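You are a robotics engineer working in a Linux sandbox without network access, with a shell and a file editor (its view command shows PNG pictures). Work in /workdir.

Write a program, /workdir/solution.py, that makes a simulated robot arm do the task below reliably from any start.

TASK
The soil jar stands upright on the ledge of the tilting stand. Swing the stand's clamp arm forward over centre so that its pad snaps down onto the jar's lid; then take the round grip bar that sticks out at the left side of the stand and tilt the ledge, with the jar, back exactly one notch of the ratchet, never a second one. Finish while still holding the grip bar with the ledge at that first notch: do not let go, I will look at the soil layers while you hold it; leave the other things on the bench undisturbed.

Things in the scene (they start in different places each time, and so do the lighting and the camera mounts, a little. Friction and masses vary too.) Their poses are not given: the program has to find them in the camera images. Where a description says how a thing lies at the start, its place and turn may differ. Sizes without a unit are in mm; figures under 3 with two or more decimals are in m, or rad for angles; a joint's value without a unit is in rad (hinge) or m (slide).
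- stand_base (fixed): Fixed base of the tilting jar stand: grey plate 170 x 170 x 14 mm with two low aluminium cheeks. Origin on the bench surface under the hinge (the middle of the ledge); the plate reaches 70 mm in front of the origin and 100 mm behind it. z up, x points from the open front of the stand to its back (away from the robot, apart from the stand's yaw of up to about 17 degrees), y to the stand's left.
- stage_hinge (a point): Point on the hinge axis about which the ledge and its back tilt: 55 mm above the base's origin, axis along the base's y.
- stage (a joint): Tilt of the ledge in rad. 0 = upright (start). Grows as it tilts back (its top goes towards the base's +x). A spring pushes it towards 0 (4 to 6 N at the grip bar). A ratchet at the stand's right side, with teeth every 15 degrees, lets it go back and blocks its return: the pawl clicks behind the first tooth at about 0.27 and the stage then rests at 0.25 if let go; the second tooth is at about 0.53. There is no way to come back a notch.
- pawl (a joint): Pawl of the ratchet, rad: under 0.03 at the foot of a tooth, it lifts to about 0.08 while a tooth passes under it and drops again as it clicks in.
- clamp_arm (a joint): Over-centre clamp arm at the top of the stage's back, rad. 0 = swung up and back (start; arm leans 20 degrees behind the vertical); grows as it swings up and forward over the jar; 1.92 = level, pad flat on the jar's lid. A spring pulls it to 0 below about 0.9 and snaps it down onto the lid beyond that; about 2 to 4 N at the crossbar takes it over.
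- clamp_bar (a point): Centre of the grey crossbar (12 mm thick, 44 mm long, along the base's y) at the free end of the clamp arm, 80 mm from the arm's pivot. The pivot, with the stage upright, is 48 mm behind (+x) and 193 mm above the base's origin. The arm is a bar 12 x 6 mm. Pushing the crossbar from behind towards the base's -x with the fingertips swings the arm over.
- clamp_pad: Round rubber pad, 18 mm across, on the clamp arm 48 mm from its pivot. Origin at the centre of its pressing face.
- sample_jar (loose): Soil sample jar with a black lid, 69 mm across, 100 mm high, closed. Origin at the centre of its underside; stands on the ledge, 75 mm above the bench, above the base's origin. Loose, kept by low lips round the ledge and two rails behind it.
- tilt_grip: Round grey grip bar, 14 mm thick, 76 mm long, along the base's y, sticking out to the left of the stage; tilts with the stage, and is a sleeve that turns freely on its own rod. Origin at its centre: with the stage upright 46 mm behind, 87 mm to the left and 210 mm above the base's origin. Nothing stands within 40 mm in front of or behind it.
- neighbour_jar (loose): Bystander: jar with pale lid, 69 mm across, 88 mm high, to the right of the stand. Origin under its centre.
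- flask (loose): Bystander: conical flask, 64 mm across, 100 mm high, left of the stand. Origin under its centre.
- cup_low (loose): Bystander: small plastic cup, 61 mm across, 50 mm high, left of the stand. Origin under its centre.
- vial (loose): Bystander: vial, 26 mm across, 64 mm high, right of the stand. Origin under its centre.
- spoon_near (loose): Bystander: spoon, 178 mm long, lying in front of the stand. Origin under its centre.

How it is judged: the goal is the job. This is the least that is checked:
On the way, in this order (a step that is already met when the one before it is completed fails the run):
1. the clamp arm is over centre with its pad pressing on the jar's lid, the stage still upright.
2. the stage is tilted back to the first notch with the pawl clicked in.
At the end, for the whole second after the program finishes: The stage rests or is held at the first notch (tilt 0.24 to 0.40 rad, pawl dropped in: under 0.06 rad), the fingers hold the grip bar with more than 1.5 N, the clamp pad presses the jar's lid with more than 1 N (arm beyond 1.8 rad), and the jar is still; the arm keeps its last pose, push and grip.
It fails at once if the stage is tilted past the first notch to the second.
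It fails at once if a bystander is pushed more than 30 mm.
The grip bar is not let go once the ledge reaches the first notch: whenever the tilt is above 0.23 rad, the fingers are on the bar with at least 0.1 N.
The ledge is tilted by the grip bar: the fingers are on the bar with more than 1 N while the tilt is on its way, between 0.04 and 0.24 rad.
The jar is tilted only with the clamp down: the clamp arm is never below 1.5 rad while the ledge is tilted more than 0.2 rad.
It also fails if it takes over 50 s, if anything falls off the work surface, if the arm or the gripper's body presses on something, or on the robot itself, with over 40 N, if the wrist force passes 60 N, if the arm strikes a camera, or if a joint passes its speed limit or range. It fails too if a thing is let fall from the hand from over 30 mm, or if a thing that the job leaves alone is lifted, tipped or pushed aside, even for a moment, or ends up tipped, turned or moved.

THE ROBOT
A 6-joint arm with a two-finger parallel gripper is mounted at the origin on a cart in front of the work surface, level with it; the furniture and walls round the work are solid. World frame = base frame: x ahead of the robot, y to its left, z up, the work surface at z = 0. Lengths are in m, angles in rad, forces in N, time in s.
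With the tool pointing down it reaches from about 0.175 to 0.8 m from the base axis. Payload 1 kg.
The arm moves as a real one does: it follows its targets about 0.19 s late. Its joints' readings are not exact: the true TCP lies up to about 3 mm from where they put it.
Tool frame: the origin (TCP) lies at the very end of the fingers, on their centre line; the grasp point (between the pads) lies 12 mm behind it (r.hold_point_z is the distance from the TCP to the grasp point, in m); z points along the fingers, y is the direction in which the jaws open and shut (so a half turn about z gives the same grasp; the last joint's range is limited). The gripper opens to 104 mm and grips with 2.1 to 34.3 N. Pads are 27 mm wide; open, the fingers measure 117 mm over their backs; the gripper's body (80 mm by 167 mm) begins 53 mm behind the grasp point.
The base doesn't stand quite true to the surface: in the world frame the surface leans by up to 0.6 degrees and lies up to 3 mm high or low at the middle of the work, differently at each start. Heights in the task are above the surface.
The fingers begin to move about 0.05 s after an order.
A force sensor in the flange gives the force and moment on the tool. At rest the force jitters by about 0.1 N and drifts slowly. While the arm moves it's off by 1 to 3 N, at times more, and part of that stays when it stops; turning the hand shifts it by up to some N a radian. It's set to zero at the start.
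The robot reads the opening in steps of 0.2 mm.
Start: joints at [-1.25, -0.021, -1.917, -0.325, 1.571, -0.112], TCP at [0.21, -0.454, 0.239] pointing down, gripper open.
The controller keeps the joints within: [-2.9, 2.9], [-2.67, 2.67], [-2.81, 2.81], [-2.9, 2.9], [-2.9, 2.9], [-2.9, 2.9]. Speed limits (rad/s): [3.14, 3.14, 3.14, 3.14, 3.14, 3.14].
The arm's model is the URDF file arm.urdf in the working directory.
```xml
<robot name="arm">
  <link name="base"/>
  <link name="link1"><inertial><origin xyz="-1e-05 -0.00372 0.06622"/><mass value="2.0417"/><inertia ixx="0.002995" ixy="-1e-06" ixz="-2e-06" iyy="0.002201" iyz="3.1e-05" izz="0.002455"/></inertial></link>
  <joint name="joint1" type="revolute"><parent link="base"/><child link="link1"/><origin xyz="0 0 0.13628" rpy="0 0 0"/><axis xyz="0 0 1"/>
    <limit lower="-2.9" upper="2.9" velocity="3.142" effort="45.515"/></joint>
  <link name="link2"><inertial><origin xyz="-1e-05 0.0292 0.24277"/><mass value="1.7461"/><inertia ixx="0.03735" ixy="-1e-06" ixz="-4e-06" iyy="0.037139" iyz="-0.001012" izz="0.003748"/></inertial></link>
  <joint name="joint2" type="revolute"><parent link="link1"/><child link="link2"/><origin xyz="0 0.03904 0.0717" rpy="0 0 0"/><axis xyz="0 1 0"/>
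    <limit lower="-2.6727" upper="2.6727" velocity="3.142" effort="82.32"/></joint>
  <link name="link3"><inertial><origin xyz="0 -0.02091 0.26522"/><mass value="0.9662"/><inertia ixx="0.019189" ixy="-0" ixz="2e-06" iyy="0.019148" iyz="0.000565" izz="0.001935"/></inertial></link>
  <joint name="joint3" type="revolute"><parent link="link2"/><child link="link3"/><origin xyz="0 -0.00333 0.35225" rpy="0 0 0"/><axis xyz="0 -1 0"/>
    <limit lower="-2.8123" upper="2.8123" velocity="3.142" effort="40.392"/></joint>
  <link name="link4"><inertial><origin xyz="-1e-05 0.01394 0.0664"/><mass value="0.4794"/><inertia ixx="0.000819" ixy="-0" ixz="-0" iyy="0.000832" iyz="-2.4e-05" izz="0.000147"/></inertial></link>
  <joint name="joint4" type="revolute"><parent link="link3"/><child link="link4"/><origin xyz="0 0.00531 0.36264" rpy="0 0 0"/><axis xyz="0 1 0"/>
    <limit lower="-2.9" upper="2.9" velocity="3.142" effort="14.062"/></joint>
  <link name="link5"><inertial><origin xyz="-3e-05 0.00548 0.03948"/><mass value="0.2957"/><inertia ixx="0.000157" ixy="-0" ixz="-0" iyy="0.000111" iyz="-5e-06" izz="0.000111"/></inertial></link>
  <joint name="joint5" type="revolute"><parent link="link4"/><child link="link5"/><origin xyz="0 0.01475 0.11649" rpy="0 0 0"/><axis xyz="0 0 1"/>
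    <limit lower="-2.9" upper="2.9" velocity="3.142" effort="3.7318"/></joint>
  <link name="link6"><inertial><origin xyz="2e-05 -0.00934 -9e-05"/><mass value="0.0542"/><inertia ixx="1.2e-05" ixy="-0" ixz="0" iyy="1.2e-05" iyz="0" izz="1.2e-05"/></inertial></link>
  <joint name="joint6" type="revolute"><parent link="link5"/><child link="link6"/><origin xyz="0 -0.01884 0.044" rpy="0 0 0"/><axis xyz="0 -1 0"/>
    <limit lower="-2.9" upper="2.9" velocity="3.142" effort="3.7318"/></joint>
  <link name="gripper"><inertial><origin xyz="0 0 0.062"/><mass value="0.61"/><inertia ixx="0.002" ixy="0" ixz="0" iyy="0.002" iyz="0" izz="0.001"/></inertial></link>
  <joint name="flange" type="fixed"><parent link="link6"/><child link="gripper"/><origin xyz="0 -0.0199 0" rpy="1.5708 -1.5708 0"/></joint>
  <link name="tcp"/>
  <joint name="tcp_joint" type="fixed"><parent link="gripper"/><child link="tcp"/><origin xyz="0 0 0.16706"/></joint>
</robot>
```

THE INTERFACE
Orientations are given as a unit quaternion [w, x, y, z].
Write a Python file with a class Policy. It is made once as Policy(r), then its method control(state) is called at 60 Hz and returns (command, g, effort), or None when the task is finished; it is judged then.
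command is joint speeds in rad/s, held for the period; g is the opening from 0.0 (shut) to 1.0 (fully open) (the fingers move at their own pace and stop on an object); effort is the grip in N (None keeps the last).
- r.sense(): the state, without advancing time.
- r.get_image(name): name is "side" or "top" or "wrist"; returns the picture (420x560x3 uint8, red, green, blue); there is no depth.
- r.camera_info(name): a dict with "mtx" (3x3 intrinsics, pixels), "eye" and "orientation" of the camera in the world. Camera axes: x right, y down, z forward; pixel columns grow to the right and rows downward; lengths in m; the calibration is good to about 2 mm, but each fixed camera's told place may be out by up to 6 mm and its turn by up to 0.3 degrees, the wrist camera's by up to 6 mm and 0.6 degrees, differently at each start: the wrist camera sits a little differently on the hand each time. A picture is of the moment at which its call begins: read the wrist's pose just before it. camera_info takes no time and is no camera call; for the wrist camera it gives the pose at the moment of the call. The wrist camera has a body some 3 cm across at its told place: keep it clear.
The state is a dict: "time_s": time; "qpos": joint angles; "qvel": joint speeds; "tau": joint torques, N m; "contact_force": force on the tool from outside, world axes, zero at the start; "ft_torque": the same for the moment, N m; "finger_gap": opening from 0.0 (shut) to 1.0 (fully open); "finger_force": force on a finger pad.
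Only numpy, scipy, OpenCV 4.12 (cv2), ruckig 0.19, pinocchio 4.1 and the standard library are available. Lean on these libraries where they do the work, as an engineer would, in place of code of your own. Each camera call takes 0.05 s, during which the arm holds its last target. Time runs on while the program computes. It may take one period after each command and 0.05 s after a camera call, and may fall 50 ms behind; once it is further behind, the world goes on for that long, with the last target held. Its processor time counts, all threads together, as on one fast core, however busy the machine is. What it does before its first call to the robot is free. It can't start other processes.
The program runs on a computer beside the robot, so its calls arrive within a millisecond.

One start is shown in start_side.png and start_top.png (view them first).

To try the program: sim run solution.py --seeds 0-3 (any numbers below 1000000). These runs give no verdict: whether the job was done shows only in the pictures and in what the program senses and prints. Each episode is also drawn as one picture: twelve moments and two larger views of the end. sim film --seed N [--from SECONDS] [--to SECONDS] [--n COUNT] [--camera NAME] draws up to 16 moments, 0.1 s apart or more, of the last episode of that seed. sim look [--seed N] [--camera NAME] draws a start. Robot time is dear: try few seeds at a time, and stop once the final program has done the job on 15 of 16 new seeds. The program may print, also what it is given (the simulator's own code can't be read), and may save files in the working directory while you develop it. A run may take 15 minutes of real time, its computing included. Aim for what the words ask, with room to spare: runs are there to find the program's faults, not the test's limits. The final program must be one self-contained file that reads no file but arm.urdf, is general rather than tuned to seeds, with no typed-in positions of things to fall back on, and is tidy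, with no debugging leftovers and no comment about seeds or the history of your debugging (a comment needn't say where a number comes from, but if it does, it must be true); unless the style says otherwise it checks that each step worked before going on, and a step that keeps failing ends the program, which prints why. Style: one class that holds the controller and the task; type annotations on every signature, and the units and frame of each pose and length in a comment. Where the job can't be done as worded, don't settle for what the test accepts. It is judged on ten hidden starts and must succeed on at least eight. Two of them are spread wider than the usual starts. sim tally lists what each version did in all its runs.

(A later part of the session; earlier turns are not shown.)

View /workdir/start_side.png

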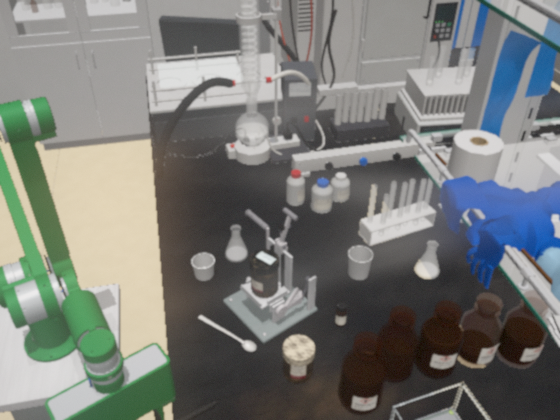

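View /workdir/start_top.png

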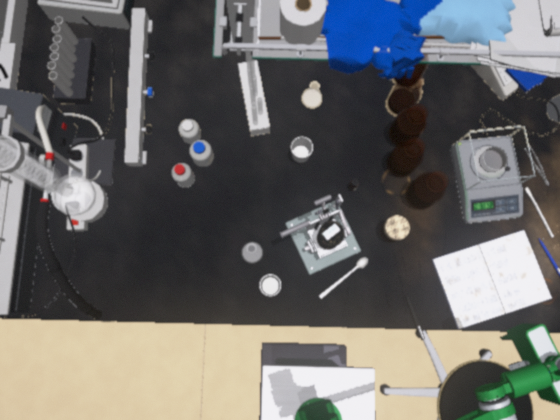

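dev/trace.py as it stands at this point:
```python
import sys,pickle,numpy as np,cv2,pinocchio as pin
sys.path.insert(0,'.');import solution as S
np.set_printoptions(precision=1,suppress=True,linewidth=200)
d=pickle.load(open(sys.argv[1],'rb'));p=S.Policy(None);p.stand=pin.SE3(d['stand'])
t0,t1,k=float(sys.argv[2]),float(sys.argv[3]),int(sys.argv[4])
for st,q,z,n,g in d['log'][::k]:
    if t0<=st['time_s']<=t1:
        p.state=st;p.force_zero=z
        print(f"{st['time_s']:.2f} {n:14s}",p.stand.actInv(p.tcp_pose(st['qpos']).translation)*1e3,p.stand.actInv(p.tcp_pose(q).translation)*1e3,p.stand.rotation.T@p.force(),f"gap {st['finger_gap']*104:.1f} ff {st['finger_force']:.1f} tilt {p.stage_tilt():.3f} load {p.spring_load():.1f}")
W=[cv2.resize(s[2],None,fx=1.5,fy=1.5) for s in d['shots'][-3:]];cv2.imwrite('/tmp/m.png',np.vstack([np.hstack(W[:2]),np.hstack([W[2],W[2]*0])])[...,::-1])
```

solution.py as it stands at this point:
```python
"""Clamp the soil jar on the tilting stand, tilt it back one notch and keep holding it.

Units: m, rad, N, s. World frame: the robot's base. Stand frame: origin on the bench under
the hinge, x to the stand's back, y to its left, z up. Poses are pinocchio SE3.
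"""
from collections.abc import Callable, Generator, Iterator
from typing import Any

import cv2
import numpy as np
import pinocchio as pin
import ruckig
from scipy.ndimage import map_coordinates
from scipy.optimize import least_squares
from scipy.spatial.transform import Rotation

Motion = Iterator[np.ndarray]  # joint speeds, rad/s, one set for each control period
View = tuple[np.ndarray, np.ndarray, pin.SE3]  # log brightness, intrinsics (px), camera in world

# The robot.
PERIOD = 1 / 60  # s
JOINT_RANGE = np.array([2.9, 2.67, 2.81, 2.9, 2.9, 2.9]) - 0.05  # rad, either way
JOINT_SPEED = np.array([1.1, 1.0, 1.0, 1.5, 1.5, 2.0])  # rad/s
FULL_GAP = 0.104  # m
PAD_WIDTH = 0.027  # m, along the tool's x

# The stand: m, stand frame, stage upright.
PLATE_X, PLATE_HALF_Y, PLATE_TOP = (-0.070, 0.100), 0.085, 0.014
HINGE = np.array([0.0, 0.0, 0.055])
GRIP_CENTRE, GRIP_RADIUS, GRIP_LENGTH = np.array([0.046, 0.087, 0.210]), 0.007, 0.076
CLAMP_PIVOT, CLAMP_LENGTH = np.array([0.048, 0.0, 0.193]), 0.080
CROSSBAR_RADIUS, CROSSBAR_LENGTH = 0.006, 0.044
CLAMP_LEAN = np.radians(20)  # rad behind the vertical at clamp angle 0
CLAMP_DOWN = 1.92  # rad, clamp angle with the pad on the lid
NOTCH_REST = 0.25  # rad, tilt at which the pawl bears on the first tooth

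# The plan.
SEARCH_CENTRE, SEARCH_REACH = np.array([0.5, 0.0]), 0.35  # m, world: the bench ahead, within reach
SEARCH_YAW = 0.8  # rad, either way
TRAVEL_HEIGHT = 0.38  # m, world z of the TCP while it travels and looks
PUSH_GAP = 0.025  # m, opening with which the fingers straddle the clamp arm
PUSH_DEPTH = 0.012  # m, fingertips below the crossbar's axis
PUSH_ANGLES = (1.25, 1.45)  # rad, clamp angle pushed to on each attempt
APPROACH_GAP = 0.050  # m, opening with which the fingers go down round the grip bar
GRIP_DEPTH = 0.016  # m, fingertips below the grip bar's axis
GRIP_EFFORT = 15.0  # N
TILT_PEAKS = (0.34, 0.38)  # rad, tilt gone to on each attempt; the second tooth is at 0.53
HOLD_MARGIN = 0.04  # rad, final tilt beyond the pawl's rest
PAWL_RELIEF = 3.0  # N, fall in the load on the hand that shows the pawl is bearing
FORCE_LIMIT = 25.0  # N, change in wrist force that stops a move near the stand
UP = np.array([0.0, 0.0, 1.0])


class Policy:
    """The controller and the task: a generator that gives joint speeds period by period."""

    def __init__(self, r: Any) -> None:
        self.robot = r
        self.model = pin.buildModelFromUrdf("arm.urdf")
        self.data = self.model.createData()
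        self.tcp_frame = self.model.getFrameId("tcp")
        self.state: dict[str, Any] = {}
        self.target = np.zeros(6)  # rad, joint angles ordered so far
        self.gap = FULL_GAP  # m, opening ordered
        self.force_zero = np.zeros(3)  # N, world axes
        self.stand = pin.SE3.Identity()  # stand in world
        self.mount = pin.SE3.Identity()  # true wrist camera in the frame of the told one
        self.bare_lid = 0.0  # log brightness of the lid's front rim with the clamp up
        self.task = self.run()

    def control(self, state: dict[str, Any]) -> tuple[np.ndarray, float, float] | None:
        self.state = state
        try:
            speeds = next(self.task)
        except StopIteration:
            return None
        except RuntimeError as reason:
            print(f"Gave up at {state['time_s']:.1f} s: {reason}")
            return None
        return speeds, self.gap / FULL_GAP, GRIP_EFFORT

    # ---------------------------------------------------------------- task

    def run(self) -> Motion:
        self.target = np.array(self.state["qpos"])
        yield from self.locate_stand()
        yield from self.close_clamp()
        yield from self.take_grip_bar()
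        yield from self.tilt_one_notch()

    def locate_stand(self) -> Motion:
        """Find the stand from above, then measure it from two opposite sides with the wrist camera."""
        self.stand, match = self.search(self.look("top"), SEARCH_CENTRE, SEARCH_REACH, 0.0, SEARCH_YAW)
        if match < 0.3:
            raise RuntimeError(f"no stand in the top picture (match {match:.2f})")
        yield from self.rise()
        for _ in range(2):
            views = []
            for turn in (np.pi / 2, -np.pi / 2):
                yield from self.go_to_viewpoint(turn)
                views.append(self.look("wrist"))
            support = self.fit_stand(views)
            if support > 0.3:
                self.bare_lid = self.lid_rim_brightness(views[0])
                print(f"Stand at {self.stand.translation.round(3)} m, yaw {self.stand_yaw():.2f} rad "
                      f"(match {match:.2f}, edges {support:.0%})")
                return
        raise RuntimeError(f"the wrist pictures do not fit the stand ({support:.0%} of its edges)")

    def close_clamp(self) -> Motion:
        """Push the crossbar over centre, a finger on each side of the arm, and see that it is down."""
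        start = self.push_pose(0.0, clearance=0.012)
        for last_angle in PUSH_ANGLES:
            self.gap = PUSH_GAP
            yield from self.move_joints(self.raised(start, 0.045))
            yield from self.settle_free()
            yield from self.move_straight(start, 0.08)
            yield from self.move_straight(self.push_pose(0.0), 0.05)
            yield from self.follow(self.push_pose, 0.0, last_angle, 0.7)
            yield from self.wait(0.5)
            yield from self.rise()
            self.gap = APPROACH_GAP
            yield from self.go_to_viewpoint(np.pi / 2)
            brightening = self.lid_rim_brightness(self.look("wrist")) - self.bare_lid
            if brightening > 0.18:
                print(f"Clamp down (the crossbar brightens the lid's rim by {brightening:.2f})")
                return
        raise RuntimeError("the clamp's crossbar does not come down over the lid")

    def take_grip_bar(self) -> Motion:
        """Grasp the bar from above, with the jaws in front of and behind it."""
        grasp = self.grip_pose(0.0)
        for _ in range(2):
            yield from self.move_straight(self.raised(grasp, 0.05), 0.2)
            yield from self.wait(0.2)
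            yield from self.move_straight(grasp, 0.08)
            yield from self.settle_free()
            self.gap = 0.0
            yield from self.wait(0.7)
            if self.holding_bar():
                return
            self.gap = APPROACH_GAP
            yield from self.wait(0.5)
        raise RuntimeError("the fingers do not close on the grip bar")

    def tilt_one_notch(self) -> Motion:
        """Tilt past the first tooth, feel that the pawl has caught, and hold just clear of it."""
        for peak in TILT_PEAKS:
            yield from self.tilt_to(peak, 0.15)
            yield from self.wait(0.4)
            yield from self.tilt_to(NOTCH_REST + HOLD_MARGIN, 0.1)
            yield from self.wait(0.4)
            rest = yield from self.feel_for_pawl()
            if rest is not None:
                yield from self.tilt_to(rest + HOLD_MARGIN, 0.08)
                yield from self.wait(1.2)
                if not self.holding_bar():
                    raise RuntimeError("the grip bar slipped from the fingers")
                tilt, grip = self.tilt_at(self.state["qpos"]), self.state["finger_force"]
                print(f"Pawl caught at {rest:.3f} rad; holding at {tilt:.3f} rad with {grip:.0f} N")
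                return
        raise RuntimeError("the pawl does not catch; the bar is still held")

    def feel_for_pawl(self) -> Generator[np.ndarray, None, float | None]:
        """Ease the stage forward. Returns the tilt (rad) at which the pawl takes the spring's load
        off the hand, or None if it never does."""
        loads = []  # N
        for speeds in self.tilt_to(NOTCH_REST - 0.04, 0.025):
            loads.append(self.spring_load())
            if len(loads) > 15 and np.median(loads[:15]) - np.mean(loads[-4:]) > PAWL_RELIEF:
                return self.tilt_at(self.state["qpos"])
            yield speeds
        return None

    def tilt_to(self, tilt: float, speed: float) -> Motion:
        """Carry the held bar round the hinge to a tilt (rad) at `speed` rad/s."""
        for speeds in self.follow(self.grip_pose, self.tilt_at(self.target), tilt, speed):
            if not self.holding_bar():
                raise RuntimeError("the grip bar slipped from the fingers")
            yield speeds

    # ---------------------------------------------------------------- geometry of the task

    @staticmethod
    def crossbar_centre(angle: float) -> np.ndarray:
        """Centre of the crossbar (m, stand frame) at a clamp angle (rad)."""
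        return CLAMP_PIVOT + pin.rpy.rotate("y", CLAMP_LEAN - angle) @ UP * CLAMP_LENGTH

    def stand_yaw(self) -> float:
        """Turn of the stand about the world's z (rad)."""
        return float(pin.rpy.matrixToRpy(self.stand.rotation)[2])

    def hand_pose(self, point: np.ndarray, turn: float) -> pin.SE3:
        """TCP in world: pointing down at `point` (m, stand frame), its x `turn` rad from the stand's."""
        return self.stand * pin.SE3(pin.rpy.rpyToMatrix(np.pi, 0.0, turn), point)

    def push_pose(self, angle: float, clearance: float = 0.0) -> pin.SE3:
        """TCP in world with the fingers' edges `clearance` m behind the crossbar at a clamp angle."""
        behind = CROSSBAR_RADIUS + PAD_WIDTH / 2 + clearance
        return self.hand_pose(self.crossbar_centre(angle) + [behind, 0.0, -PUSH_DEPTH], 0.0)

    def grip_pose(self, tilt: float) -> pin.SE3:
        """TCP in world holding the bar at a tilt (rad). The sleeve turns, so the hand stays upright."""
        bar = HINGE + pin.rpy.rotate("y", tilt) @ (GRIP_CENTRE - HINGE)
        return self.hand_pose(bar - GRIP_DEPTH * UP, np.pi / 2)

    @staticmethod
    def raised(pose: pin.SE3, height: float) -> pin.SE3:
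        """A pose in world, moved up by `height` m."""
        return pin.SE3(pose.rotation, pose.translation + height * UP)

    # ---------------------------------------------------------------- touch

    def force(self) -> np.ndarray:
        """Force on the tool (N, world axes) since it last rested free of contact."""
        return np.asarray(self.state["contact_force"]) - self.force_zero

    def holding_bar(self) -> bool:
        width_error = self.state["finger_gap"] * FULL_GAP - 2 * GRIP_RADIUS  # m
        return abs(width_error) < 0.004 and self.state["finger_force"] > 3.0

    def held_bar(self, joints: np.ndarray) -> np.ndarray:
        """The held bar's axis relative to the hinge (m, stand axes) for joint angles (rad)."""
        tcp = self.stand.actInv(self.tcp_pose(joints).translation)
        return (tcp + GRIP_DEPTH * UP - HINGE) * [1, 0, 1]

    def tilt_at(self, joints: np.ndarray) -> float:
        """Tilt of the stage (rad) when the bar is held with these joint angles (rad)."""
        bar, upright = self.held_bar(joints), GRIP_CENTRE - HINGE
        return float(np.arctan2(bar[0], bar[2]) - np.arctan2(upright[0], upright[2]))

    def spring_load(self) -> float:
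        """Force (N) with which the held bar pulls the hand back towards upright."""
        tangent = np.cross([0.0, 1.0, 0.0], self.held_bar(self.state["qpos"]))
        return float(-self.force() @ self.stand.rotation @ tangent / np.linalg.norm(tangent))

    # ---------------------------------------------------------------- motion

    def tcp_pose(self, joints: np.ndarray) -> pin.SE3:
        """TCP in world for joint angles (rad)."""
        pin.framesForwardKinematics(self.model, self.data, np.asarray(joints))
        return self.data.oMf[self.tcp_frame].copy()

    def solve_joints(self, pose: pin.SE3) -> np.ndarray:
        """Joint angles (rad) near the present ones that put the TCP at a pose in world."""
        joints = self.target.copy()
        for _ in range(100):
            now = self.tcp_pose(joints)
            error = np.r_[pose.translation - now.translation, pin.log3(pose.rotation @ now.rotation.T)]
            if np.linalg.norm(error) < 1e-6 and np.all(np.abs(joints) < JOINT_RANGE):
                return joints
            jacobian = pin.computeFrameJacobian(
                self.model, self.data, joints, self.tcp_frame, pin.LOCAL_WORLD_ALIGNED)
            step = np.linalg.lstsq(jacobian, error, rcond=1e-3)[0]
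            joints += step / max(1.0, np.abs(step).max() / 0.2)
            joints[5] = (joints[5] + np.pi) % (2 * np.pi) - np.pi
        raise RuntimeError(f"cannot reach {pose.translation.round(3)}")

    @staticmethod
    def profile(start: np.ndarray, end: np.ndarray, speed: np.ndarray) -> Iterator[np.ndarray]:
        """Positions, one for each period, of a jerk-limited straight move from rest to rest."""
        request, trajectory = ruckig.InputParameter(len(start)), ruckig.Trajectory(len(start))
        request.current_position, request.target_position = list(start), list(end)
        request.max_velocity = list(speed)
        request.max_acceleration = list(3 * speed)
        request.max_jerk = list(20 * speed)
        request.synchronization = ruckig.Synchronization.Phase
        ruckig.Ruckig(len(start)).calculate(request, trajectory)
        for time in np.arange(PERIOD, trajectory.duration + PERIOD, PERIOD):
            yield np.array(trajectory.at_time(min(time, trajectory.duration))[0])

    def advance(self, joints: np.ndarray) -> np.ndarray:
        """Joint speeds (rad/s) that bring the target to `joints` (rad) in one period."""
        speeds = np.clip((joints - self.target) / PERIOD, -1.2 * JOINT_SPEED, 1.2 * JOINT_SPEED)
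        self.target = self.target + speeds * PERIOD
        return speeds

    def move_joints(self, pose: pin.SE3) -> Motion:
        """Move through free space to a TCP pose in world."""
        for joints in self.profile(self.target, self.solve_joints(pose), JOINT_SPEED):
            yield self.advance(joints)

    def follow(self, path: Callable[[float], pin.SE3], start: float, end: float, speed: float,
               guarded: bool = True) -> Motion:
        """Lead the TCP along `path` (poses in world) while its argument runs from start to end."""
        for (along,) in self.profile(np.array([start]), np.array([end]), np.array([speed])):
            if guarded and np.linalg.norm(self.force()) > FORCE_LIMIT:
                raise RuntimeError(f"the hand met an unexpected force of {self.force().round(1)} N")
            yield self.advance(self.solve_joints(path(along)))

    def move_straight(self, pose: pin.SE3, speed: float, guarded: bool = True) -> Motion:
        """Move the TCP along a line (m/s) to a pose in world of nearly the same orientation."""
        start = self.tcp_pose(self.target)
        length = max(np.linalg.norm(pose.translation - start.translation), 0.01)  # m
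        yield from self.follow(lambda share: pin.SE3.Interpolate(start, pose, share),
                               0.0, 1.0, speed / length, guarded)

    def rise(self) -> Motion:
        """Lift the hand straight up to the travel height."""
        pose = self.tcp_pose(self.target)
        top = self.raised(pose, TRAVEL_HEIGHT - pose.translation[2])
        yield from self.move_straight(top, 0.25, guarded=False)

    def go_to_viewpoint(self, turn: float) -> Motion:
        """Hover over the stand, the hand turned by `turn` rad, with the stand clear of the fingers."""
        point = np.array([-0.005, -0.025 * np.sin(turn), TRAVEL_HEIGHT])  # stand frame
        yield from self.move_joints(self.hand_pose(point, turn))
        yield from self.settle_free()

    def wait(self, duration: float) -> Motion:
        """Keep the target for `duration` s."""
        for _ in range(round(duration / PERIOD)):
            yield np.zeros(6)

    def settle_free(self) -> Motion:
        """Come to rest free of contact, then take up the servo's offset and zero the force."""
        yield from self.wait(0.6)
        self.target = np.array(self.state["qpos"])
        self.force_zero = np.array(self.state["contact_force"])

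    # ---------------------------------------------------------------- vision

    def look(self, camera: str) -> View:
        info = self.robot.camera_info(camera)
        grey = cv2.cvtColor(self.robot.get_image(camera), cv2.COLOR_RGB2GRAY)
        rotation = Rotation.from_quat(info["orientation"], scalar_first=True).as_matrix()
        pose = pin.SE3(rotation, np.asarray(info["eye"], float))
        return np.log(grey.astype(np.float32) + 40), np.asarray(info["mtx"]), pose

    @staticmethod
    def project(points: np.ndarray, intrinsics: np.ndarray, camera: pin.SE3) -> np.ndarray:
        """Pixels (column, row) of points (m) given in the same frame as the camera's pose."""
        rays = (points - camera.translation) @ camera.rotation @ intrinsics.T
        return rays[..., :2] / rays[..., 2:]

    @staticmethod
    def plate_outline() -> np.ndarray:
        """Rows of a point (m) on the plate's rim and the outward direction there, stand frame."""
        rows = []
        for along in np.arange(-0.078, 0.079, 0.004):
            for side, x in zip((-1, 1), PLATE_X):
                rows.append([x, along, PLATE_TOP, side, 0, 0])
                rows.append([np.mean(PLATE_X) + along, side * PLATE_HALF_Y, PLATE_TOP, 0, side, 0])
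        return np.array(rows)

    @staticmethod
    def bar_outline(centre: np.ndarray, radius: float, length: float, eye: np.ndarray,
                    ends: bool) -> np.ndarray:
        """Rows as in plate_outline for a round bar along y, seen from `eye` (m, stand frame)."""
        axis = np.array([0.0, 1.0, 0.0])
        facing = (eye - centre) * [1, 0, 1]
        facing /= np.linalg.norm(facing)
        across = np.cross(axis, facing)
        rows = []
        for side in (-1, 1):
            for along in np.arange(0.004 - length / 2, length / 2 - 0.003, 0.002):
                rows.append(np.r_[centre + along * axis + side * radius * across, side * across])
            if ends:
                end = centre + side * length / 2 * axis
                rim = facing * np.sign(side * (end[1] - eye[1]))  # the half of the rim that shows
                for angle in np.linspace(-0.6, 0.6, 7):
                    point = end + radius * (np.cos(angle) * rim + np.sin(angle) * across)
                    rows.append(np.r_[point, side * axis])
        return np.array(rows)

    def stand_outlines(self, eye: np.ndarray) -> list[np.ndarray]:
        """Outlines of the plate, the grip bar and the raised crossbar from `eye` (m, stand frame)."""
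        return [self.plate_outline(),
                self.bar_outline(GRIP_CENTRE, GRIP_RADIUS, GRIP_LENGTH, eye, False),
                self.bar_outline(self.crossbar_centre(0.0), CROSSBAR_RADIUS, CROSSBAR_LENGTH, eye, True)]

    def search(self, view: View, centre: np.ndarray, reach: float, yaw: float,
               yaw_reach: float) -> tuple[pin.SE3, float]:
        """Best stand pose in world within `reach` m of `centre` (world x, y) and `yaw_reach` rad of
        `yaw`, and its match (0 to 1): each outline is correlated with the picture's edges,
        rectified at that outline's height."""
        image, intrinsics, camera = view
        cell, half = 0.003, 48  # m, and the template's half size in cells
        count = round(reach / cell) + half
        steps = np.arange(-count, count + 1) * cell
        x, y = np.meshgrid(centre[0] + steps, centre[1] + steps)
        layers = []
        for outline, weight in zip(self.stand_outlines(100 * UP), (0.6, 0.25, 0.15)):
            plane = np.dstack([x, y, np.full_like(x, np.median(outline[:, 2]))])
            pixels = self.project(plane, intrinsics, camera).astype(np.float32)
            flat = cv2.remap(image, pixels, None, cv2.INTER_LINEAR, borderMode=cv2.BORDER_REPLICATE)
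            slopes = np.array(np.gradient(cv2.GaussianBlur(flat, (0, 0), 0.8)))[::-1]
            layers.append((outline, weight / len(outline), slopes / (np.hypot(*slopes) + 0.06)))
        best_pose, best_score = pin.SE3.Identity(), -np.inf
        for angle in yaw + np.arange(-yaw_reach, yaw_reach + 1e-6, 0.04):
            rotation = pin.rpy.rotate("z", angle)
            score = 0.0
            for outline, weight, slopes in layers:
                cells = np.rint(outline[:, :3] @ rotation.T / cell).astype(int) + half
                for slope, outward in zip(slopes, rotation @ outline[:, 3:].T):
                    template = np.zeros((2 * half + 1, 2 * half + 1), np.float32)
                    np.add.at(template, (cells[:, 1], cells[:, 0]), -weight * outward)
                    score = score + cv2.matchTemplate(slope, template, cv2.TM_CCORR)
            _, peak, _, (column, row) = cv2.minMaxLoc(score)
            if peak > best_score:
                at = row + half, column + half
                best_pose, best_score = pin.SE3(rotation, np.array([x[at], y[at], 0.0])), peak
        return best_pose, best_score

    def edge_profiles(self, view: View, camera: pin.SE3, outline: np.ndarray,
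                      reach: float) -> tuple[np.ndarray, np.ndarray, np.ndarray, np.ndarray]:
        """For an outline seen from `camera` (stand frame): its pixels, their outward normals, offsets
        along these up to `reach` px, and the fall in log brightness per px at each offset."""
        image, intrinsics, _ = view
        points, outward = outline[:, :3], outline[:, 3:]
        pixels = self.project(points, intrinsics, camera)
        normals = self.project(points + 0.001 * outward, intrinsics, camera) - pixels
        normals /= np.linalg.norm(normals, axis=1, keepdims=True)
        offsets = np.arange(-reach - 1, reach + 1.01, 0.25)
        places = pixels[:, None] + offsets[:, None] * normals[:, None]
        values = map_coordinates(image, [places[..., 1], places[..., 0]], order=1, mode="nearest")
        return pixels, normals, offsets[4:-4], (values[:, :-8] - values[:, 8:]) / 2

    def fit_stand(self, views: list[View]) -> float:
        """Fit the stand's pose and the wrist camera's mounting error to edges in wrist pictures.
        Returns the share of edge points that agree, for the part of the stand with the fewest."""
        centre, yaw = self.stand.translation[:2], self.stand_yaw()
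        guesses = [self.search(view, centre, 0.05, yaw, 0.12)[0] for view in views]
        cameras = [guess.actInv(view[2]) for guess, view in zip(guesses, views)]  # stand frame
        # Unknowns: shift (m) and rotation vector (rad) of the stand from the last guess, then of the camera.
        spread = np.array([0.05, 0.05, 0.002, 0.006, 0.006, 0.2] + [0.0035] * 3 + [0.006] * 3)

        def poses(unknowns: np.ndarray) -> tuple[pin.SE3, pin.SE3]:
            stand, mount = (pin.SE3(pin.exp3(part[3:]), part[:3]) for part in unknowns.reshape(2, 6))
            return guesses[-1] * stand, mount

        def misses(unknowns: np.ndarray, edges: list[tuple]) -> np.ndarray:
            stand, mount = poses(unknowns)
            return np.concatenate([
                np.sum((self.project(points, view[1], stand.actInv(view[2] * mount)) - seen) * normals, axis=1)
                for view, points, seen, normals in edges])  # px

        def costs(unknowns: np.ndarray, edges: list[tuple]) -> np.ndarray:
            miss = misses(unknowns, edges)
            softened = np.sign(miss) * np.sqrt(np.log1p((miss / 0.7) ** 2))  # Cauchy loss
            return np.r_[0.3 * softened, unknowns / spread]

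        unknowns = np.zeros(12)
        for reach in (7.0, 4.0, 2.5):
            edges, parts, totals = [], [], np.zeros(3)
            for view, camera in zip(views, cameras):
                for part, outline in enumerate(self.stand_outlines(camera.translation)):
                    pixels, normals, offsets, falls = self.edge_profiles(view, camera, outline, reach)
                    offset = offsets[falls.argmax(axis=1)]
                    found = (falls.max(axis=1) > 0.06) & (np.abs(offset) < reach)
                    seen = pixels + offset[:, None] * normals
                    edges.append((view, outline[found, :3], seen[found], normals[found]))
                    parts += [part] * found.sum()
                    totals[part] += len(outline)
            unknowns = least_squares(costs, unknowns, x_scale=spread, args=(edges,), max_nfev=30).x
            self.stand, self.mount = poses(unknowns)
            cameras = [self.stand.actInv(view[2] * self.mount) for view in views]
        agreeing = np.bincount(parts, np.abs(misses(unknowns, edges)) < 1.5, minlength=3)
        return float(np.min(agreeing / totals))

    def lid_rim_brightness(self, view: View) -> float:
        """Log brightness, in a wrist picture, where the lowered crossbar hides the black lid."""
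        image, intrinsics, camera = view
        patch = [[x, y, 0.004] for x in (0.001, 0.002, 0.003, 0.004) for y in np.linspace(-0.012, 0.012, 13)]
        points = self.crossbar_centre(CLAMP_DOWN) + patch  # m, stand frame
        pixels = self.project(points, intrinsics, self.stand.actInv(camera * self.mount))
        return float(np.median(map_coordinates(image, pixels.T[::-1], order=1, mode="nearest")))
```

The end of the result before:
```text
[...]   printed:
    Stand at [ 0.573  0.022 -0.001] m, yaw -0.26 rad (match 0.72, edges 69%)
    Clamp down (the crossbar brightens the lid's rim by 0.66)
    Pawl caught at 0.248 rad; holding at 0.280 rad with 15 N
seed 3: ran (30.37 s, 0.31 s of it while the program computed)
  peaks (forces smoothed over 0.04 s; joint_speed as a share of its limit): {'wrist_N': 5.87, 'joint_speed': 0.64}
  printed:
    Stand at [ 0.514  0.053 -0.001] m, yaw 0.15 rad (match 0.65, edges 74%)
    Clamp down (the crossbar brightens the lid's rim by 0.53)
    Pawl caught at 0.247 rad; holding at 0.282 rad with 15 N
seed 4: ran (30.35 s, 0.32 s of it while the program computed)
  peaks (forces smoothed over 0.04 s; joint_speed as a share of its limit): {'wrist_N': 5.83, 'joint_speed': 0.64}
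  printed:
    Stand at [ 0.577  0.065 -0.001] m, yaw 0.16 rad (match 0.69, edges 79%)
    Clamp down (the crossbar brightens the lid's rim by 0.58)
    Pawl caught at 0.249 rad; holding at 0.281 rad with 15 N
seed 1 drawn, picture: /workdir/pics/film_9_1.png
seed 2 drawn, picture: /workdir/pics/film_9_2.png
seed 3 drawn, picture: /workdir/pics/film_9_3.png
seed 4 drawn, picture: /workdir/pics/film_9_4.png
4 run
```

```bash
cd /workdir; python3 dev/trace.py data/r0.573_0.022.pkl 19 40 9; cat > dev/sheet.py <<'E'
import sys,pickle,glob,numpy as np,cv2,pinocchio as pin
sys.path.insert(0,'.');import solution as S
class R:
    def camera_info(s,n):return s.shot[1]
    def get_image(s,n):return s.shot[2]
rows=[]
for f in sys.argv[1:]:
    d=pickle.load(open(f,'rb'));r=R();p=S.Policy(r);p.stand=pin.SE3(d['stand']);p.mount=pin.SE3(d['mount']);sh=d['shots'];row=[]
    for s,c,h in((sh[1],[0,0,.19],70),(sh[-3],[0,0,.19],70),(sh[-2],[.07,.09,.19],110),(sh[-1],[.03,0,.15],75)):
        r.shot=s;v=p.look(s[0]);u=p.project(np.array(c),v[1],p.stand.actInv(v[2]*(p.mount if s[0]=='wrist' else pin.SE3.Identity())))
        row.append(cv2.resize(cv2.getRectSubPix(s[2],(2*h,2*h),tuple(map(float,u))),(400,400),interpolation=cv2.INTER_CUBIC))
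    rows.append(np.hstack(row))
cv2.imwrite('/tmp/m.png',np.vstack(rows)[...,::-1])
E
python3 dev/sheet.py $(ls -t data/r*.pkl | head -4)
```

View /tmp/m.png

```text
Traceback (most recent call last):
  File "/workdir/dev/trace.py", line 9, in <module>
    print(f"{st['time_s']:.2f} {n:14s}",p.stand.actInv(p.tcp_pose(st['qpos']).translation)*1e3,p.stand.actInv(p.tcp_pose(q).translation)*1e3,p.stand.rotation.T@p.force(),f"gap {st['finger_gap']*104:.1f} ff {st['finger_force']:.1f} tilt {p.stage_tilt():.3f} load {p.spring_load():.1f}")
                                                                                                                                                                                                                                             ^^^^^^^^^^^^
AttributeError: 'Policy' object has no attribute 'stage_tilt'
```

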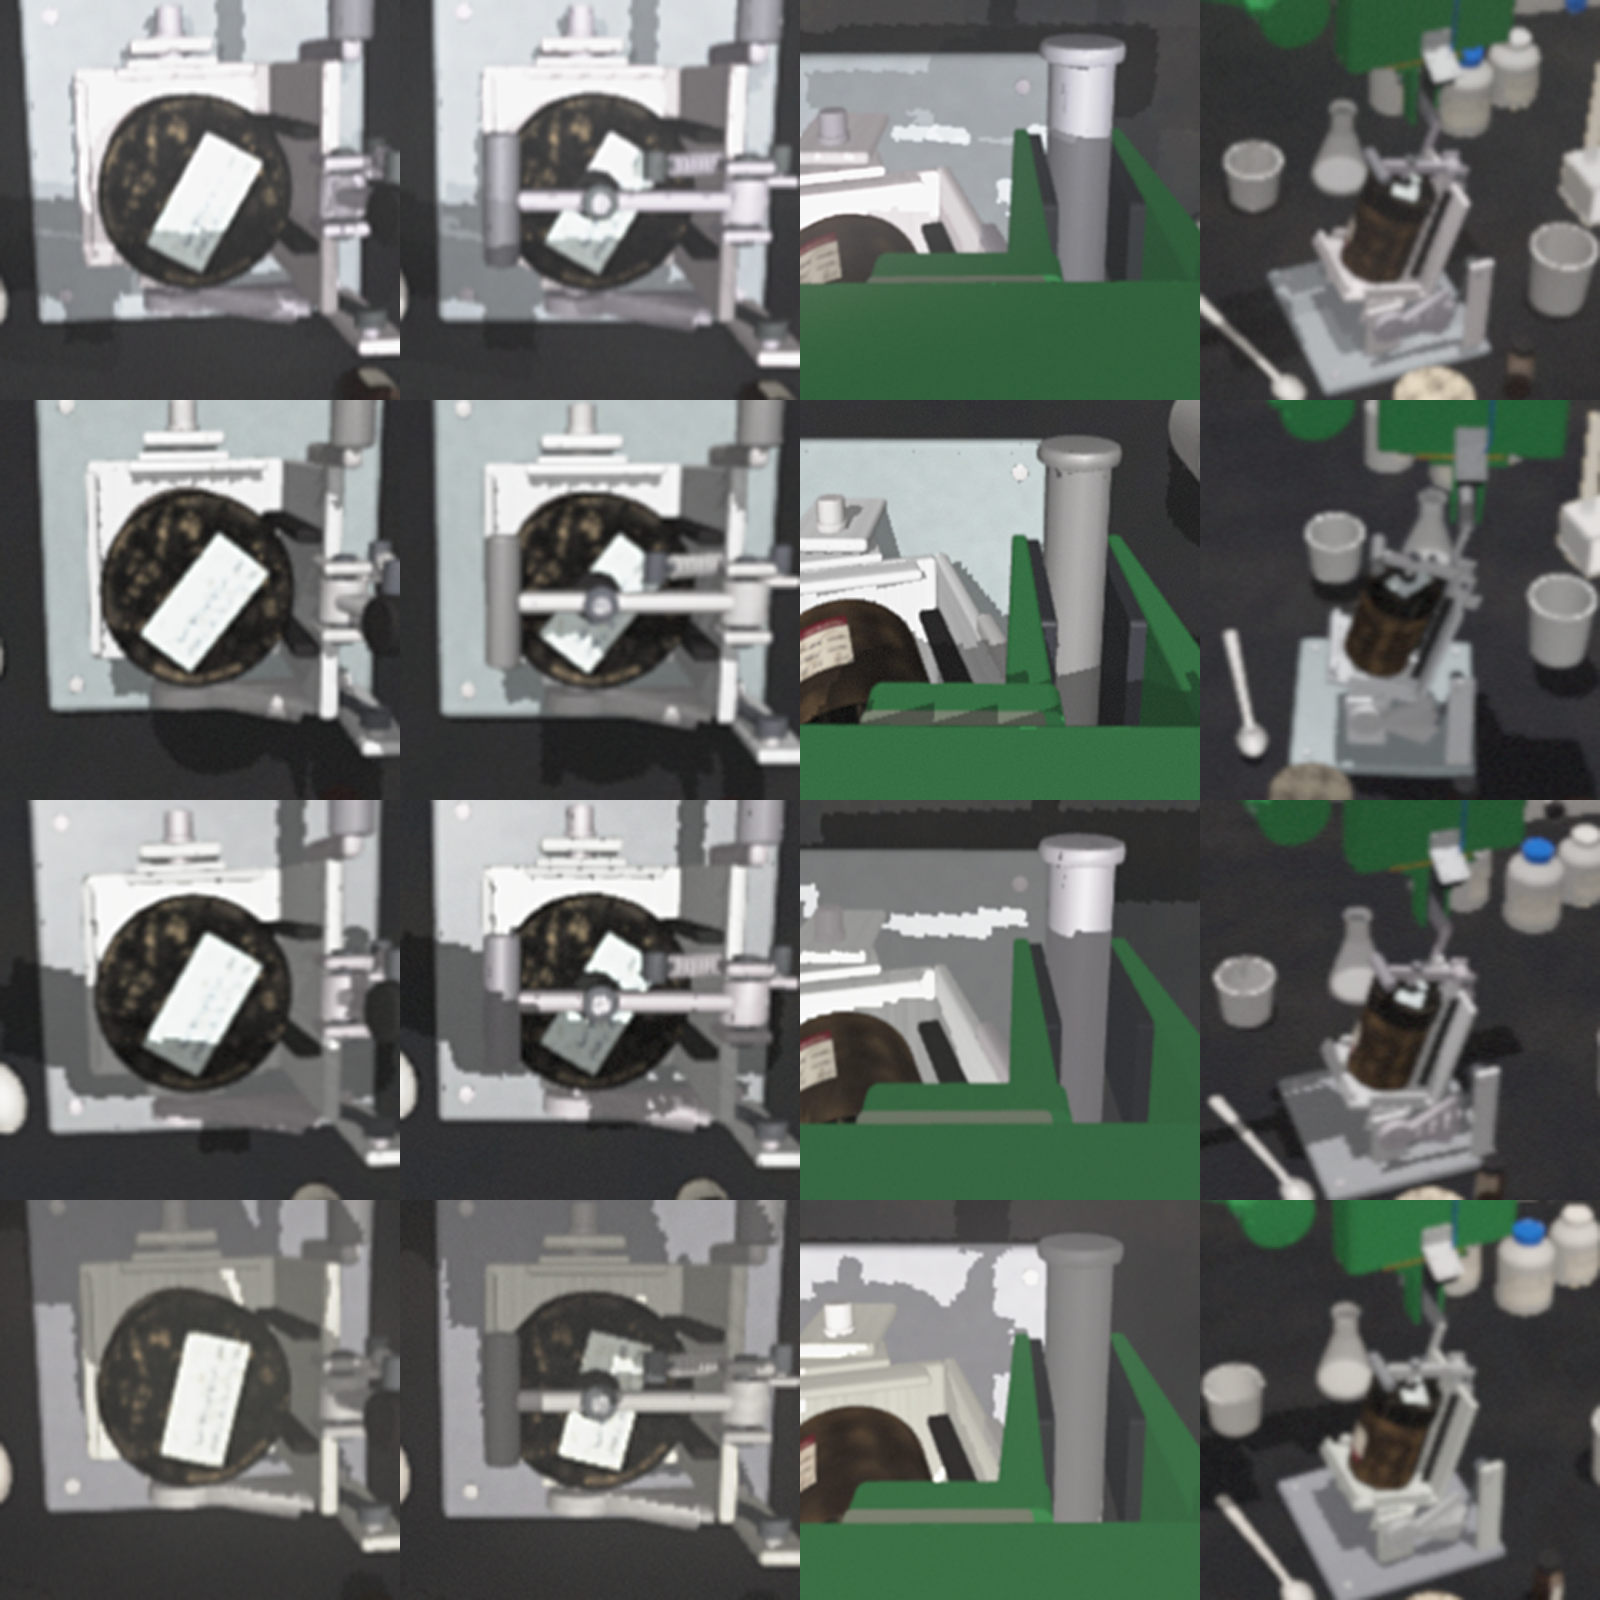

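```bash
cd /workdir; python3 - <<'E'
s=open('solution.py').read()
def rep(a,b):
    global s
    assert s.count(a)==1,a
    s=s.replace(a,b)
rep('''            views = []
            for turn in (np.pi / 2, -np.pi / 2):
                yield from self.go_to_viewpoint(turn)
                views.append(self.look("wrist"))
            support = self.fit_stand(views)
            if support > 0.3:
                self.bare_lid = self.lid_rim_brightness(views[0])
''','''            self.lid_viewpoint = self.viewpoint(np.pi / 2)
            first = yield from self.look_from(self.lid_viewpoint)
            second = yield from self.look_from(self.viewpoint(-np.pi / 2))
            support = self.fit_stand([first, second])
            if support > 0.3:
                self.bare_lid = self.lid_rim_brightness(first)
''')
rep('''            self.gap = APPROACH_GAP
            yield from self.go_to_viewpoint(np.pi / 2)
            brightening = self.lid_rim_brightness(self.look("wrist")) - self.bare_lid
''','''            self.gap = FULL_GAP
            view = yield from self.look_from(self.lid_viewpoint)  # same pose as before, so same shadows
            brightening = self.lid_rim_brightness(view) - self.bare_lid
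''')
rep('''        for _ in range(2):
            yield from self.move_straight(self.raised(grasp, 0.05), 0.2)
''','''        for _ in range(2):
            self.gap = APPROACH_GAP
            yield from self.wait(0.4)
            yield from self.move_straight(self.raised(grasp, 0.05), 0.2)
''')
rep('''                return
            self.gap = APPROACH_GAP
            yield from self.wait(0.5)
''','''                return
''')
a=s.index("    def go_to_viewpoint");b=s.index("    def wait(")
s=s[:a]+s[b:]
rep('''    def push_pose(self''','''    def viewpoint(self, turn: float) -> pin.SE3:
        """TCP in world, turned by `turn` rad, from which the wrist camera sees the whole stand."""
        return self.hand_pose(np.array([-0.005, -0.025 * np.sin(turn), TRAVEL_HEIGHT]), turn)

    def push_pose(self''')
rep('''    @staticmethod
    def project(''','''    def look_from(self, pose: pin.SE3) -> Generator[np.ndarray, None, View]:
        """Move to a TCP pose in world and take a wrist picture at rest."""
        yield from self.move_joints(pose)
        yield from self.settle_free()
        return self.look("wrist")

    @staticmethod
    def project(''')
rep('''start: float, end: float, speed: float,
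               guarded: bool = True) -> Motion:''','''start: float, end: float, speed: float) -> Motion:''')
rep("if guarded and np","if np")
rep("speed: float, guarded: bool = True)","speed: float)")
rep('''        yield from self.follow(lambda share: pin.SE3.Interpolate(start, pose, share),
                               0.0, 1.0, speed / length, guarded)''','''        yield from self.follow(lambda share: pin.SE3.Interpolate(start, pose, share), 0.0, 1.0, speed / length)''')
rep("0.25, guarded=False)","0.25)")
rep("        self.bare_lid = 0.0  # log brightness of the lid's front rim with the clamp up\n","        self.lid_viewpoint = pin.SE3.Identity()  # TCP in world from which the lid is looked at\n        self.bare_lid = 0.0  # log brightness of the lid's front rim with the clamp up\n")
rep("  # m, world z of the TCP while it travels and looks","  # m, the TCP's height over the bench while it travels and looks")
rep("stops a move near the stand","stops a move along a path")
rep('''    def look(self, camera: str) -> View:
''','''    def look(self, camera: str) -> View:
        """A picture with its camera's intrinsics (px) and told pose in world."""
''')
rep('''    def holding_bar(self) -> bool:
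''','''    def holding_bar(self) -> bool:
        """Whether the fingers press on something as thick as the grip bar."""
''')
open('solution.py','w').write(s)
E
sed -i 's/p.stage_tilt()/p.tilt_at(st["qpos"])/' dev/trace.py; python3 dev/trace.py data/r0.573_0.022.pkl 23 40 9
cat > dev/stress.py <<'E'
import sys,pickle,glob,itertools,numpy as np,cv2,pinocchio as pin
sys.path.insert(0,'.');import solution as S
np.set_printoptions(precision=2,suppress=True,linewidth=200)
class R:
    def camera_info(s,n):return s.shot[1]
    def get_image(s,n):return s.im
bad=[];mx=np.zeros(6)
for x,y,a in itertools.product((.42,.5,.58,.62,.65),(-.1,.05,.2),(-.6,-.3,0,.3,.6)):
    p=S.Policy(None);p.target=np.array([-1.25,-.07,-1.51,.14,1.57,-.11]);p.stand=pin.SE3(pin.rpy.rotate('z',a),np.array([x,y,0]))
    st=p.push_pose(0,.012)
    try:
        for T in (p.viewpoint(np.pi/2),p.viewpoint(-np.pi/2),p.raised(st,.045),st,p.push_pose(.6),p.push_pose(1.45),p.viewpoint(np.pi/2),p.grip_pose(0),p.grip_pose(.38)):
            p.target=p.solve_joints(T);assert p.target[2]<0 and abs(p.target[4]-1.57)<.1;mx=np.maximum(mx,abs(p.target))
    except Exception as e: bad.append((x,y,a,str(e)))
print(mx);[print(b) for b in bad]
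rng=np.random.default_rng(0)
for f in sorted(glob.glob('data/r*.pkl')):
    d=pickle.load(open(f,'rb'));ref=pin.SE3(d['stand']);r=R();p=S.Policy(r);out=[]
    for gain,noise in((1,0),(.5,3),(1.6,3),(1,8)):
        def view(sh): r.shot=sh;r.im=np.clip(sh[2]*float(gain)+rng.normal(0,noise,sh[2].shape),0,255).astype(np.uint8);return p.look(sh[0])
        p.stand,m=p.search(view(d['shots'][0]),S.SEARCH_CENTRE,S.SEARCH_REACH,0,S.SEARCH_YAW)
        p.stand=p.stand*pin.SE3(pin.rpy.rotate('z',rng.uniform(-.05,.05)),np.r_[rng.uniform(-.02,.02,2),0])
        V=[view(s) for s in d['shots'][1:4]];sup=p.fit_stand(V[:2])
        e=max(np.linalg.norm(p.stand.act(c)-ref.act(c)) for c in(S.GRIP_CENTRE,p.crossbar_centre(0)))
        out.append(f"m{m:.2f} s{sup:.2f} e{e*1e3:.1f} b{p.lid_rim_brightness(V[2])-p.lid_rim_brightness(V[0]):.2f}")
    print(f,' | '.join(out))
E
python3 dev/stress.py
```

```text
23.12 tilt_one_notch [ 94.8  87.1 169.4] [ 95.   87.  169.8] [-4.8 -1.3 -0.1] gap 13.7 ff 15.0 tilt 0.340 load 3.8
23.27 tilt_one_notch [ 94.8  87.2 169.4] [ 94.6  87.  170.1] [-4.8 -1.4 -0.7] gap 13.7 ff 15.0 tilt 0.340 load 3.4
23.43 tilt_one_notch [ 94.8  87.1 169.4] [ 93.3  87.  171. ] [-4.7 -1.3 -0.8] gap 13.7 ff 15.0 tilt 0.340 load 3.3
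23.57 tilt_one_notch [ 94.2  87.1 169.8] [ 91.4  87.  172.4] [-4.4 -0.5 -1.1] gap 13.7 ff 15.0 tilt 0.336 load 2.9
23.73 tilt_one_notch [ 92.3  87.1 171.2] [ 89.6  87.  173.6] [-4.7 -0.2 -1.9] gap 13.7 ff 15.0 tilt 0.321 load 2.7
23.88 tilt_one_notch [ 90.3  87.1 172.6] [ 88.6  87.  174.2] [-4.4 -0.3 -2.1] gap 13.7 ff 15.0 tilt 0.306 load 2.4
24.02 tilt_one_notch [ 88.9  87.1 173.5] [ 88.4  87.  174.4] [-5.  -0.1 -2.6] gap 13.7 ff 15.0 tilt 0.296 load 2.7
24.18 tilt_one_notch [ 88.4  87.1 173.9] [ 88.4  87.  174.4] [-4.   0.2 -2.6] gap 13.7 ff 15.0 tilt 0.292 load 1.9
24.32 tilt_one_notch [ 88.3  87.1 174. ] [ 88.4  87.  174.4] [-4.6  0.2 -2.5] gap 13.7 ff 15.0 tilt 0.291 load 2.5
24.48 tilt_one_notch [ 88.2  87.1 174. ] [ 88.4  87.  174.4] [-4.4  0.  -2.5] gap 13.7 ff 15.0 tilt 0.290 load 2.3
24.62 tilt_one_notch [ 88.2  87.1 174. ] [ 88.3  87.  174.4] [-4.3  0.2 -2.2] gap 13.7 ff 15.0 tilt 0.290 load 2.3
24.77 tilt_one_notch [ 88.1  87.1 174.1] [ 88.1  87.  174.6] [-4.3  0.2 -2.4] gap 13.7 ff 15.0 tilt 0.290 load 2.3
24.93 tilt_one_notch [ 87.9  87.1 174.2] [ 87.6  87.  174.9] [-4.3  0.2 -2.5] gap 13.7 ff 15.0 tilt 0.288 load 2.2
25.07 tilt_one_notch [ 87.5  87.1 174.5] [ 87.1  87.  175.2] [-4.3 -0.1 -2.8] gap 13.7 ff 15.0 tilt 0.285 load 2.1
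25.23 tilt_one_notch [ 87.   87.  174.8] [ 86.6  87.  175.6] [-4.7  0.3 -3.1] gap 13.7 ff 15.0 tilt 0.281 load 2.3
25.38 tilt_one_notch [ 86.5  87.  175.1] [ 86.   87.  175.9] [-4.6  0.1 -3.2] gap 13.7 ff 15.0 tilt 0.278 load 2.1
25.52 tilt_one_notch [ 86.   87.1 175.5] [ 85.5  87.  176.2] [-4.5  0.1 -2.7] gap 13.7 ff 15.0 tilt 0.274 load 2.4
25.68 tilt_one_notch [ 85.5  87.  175.8] [ 85.   87.  176.5] [-4.3 -0.1 -2.9] gap 13.7 ff 15.0 tilt 0.270 load 2.1
25.82 tilt_one_notch [ 85.   87.  176.1] [ 84.5  87.  176.8] [-4.7 -0.1 -3. ] gap 13.7 ff 15.0 tilt 0.267 load 2.4
25.98 tilt_one_notch [ 84.5  87.  176.4] [ 84.   87.  177.2] [-4.3 -0.5 -3. ] gap 13.7 ff 15.0 tilt 0.263 load 2.0
26.12 tilt_one_notch [ 84.   87.  176.7] [ 83.5  87.  177.5] [-4.4 -0.3 -3.2] gap 13.7 ff 15.0 tilt 0.259 load 2.1
26.27 tilt_one_notch [ 83.4  87.  177.1] [ 82.9  87.  177.8] [-4.6 -0.2 -3. ] gap 13.7 ff 15.0 tilt 0.255 load 2.4
26.43 tilt_one_notch [ 82.9  87.  177.4] [ 82.4  87.  178.1] [-4.6 -0.1 -3.3] gap 13.7 ff 15.0 tilt 0.251 load 2.3
26.57 tilt_one_notch [ 82.5  87.  177.6] [ 81.9  87.  178.4] [-2.4  0.4 -4.4] gap 13.7 ff 15.0 tilt 0.249 load -0.2
26.73 tilt_one_notch [ 82.3  86.9 177.8] [ 81.7  87.  178.5] [-0.7  0.6 -5.8] gap 13.7 ff 15.0 tilt 0.246 load -2.3
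26.88 tilt_one_notch [ 82.1  86.9 177.9] [ 82.2  87.  178.2] [ 0.7  1.  -6.3] gap 13.7 ff 15.0 tilt 0.246 load -3.7
27.02 tilt_one_notch [ 82.1  86.9 177.9] [ 83.5  87.  177.5] [ 0.9  1.1 -6.3] gap 13.7 ff 15.0 tilt 0.245 load -3.9
27.18 tilt_one_notch [ 82.2  86.9 177.8] [ 85.1  87.  176.5] [-0.2  0.9 -6.1] gap 13.7 ff 15.0 tilt 0.246 load -2.9
27.32 tilt_one_notch [ 83.3  87.  177.1] [ 86.7  87.  175.5] [-5.4 -1.1 -3.3] gap 13.7 ff 15.0 tilt 0.254 load 3.0
27.48 tilt_one_notch [ 84.9  87.  176.1] [ 87.7  87.  174.8] [-5.3 -1.2 -3.3] gap 13.7 ff 15.0 tilt 0.266 load 2.7
27.62 tilt_one_notch [ 86.1  87.  175.4] [ 88.1  87.  174.6] [-5.4 -1.4 -3.1] gap 13.7 ff 15.0 tilt 0.274 load 2.9
27.77 tilt_one_notch [ 86.6  87.  175.1] [ 88.1  87.  174.6] [-5.5 -1.  -2.8] gap 13.7 ff 15.0 tilt 0.278 load 3.2
27.93 tilt_one_notch [ 86.8  87.  175. ] [ 88.1  87.  174.6] [-5.4 -1.  -3.2] gap 13.7 ff 15.0 tilt 0.280 load 2.9
28.07 tilt_one_notch [ 86.8  87.1 174.9] [ 88.1  87.  174.6] [-5.5 -0.9 -2.8] gap 13.7 ff 15.0 tilt 0.280 load 3.1
28.23 tilt_one_notch [ 86.8  87.1 174.9] [ 88.1  87.  174.6] [-5.2 -1.  -2.7] gap 13.7 ff 15.0 tilt 0.280 load 2.9
28.38 tilt_one_notch [ 86.8  87.1 174.9] [ 88.1  87.  174.6] [-5.5 -0.7 -2.9] gap 13.7 ff 15.0 tilt 0.280 load 3.1
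28.52 tilt_one_notch [ 86.8  87.  174.9] [ 88.1  87.  174.6] [-5.5 -1.2 -2.7] gap 13.7 ff 15.0 tilt 0.280 load 3.2
28.68 tilt_one_notch [ 86.8  87.1 174.9] [ 88.1  87.  174.6] [-5.5 -1.2 -2.5] gap 13.7 ff 15.0 tilt 0.280 load 3.3
28.82 tilt_one_notch [ 86.8  87.1 174.9] [ 88.1  87.  174.6] [-5.5 -1.1 -3. ] gap 13.7 ff 15.0 tilt 0.280 load 3.0
[0.53 0.96 2.24 0.55 1.57 2.58]
data/r0.514_0.053.pkl m0.65 s0.74 e0.0 b0.53 | m0.61 s0.74 e0.1 b0.39 | m0.67 s0.74 e0.2 b0.60 | m0.65 s0.74 e0.1 b0.54
data/r0.520_0.038.pkl m0.64 s0.83 e0.0 b0.34 | m0.59 s0.83 e0.1 b0.24 | m0.66 s0.83 e0.1 b0.40 | m0.64 s0.82 e0.0 b0.33
data/r0.541_0.067.pkl m0.65 s0.69 e0.0 b0.63 | m0.61 s0.69 e0.1 b0.49 | m0.66 s0.69 e0.2 b0.69 | m0.65 s0.69 e0.1 b0.62
data/r0.573_0.022.pkl m0.72 s0.69 e0.0 b0.66 | m0.68 s0.71 e0.2 b0.50 | m0.74 s0.69 e0.3 b0.73 | m0.72 s0.70 e0.1 b0.66
data/r0.577_0.065.pkl m0.69 s0.79 e0.0 b0.58 | m0.65 s0.80 e0.1 b0.45 | m0.70 s0.79 e0.5 b0.67 | m0.69 s0.79 e0.1 b0.58
```

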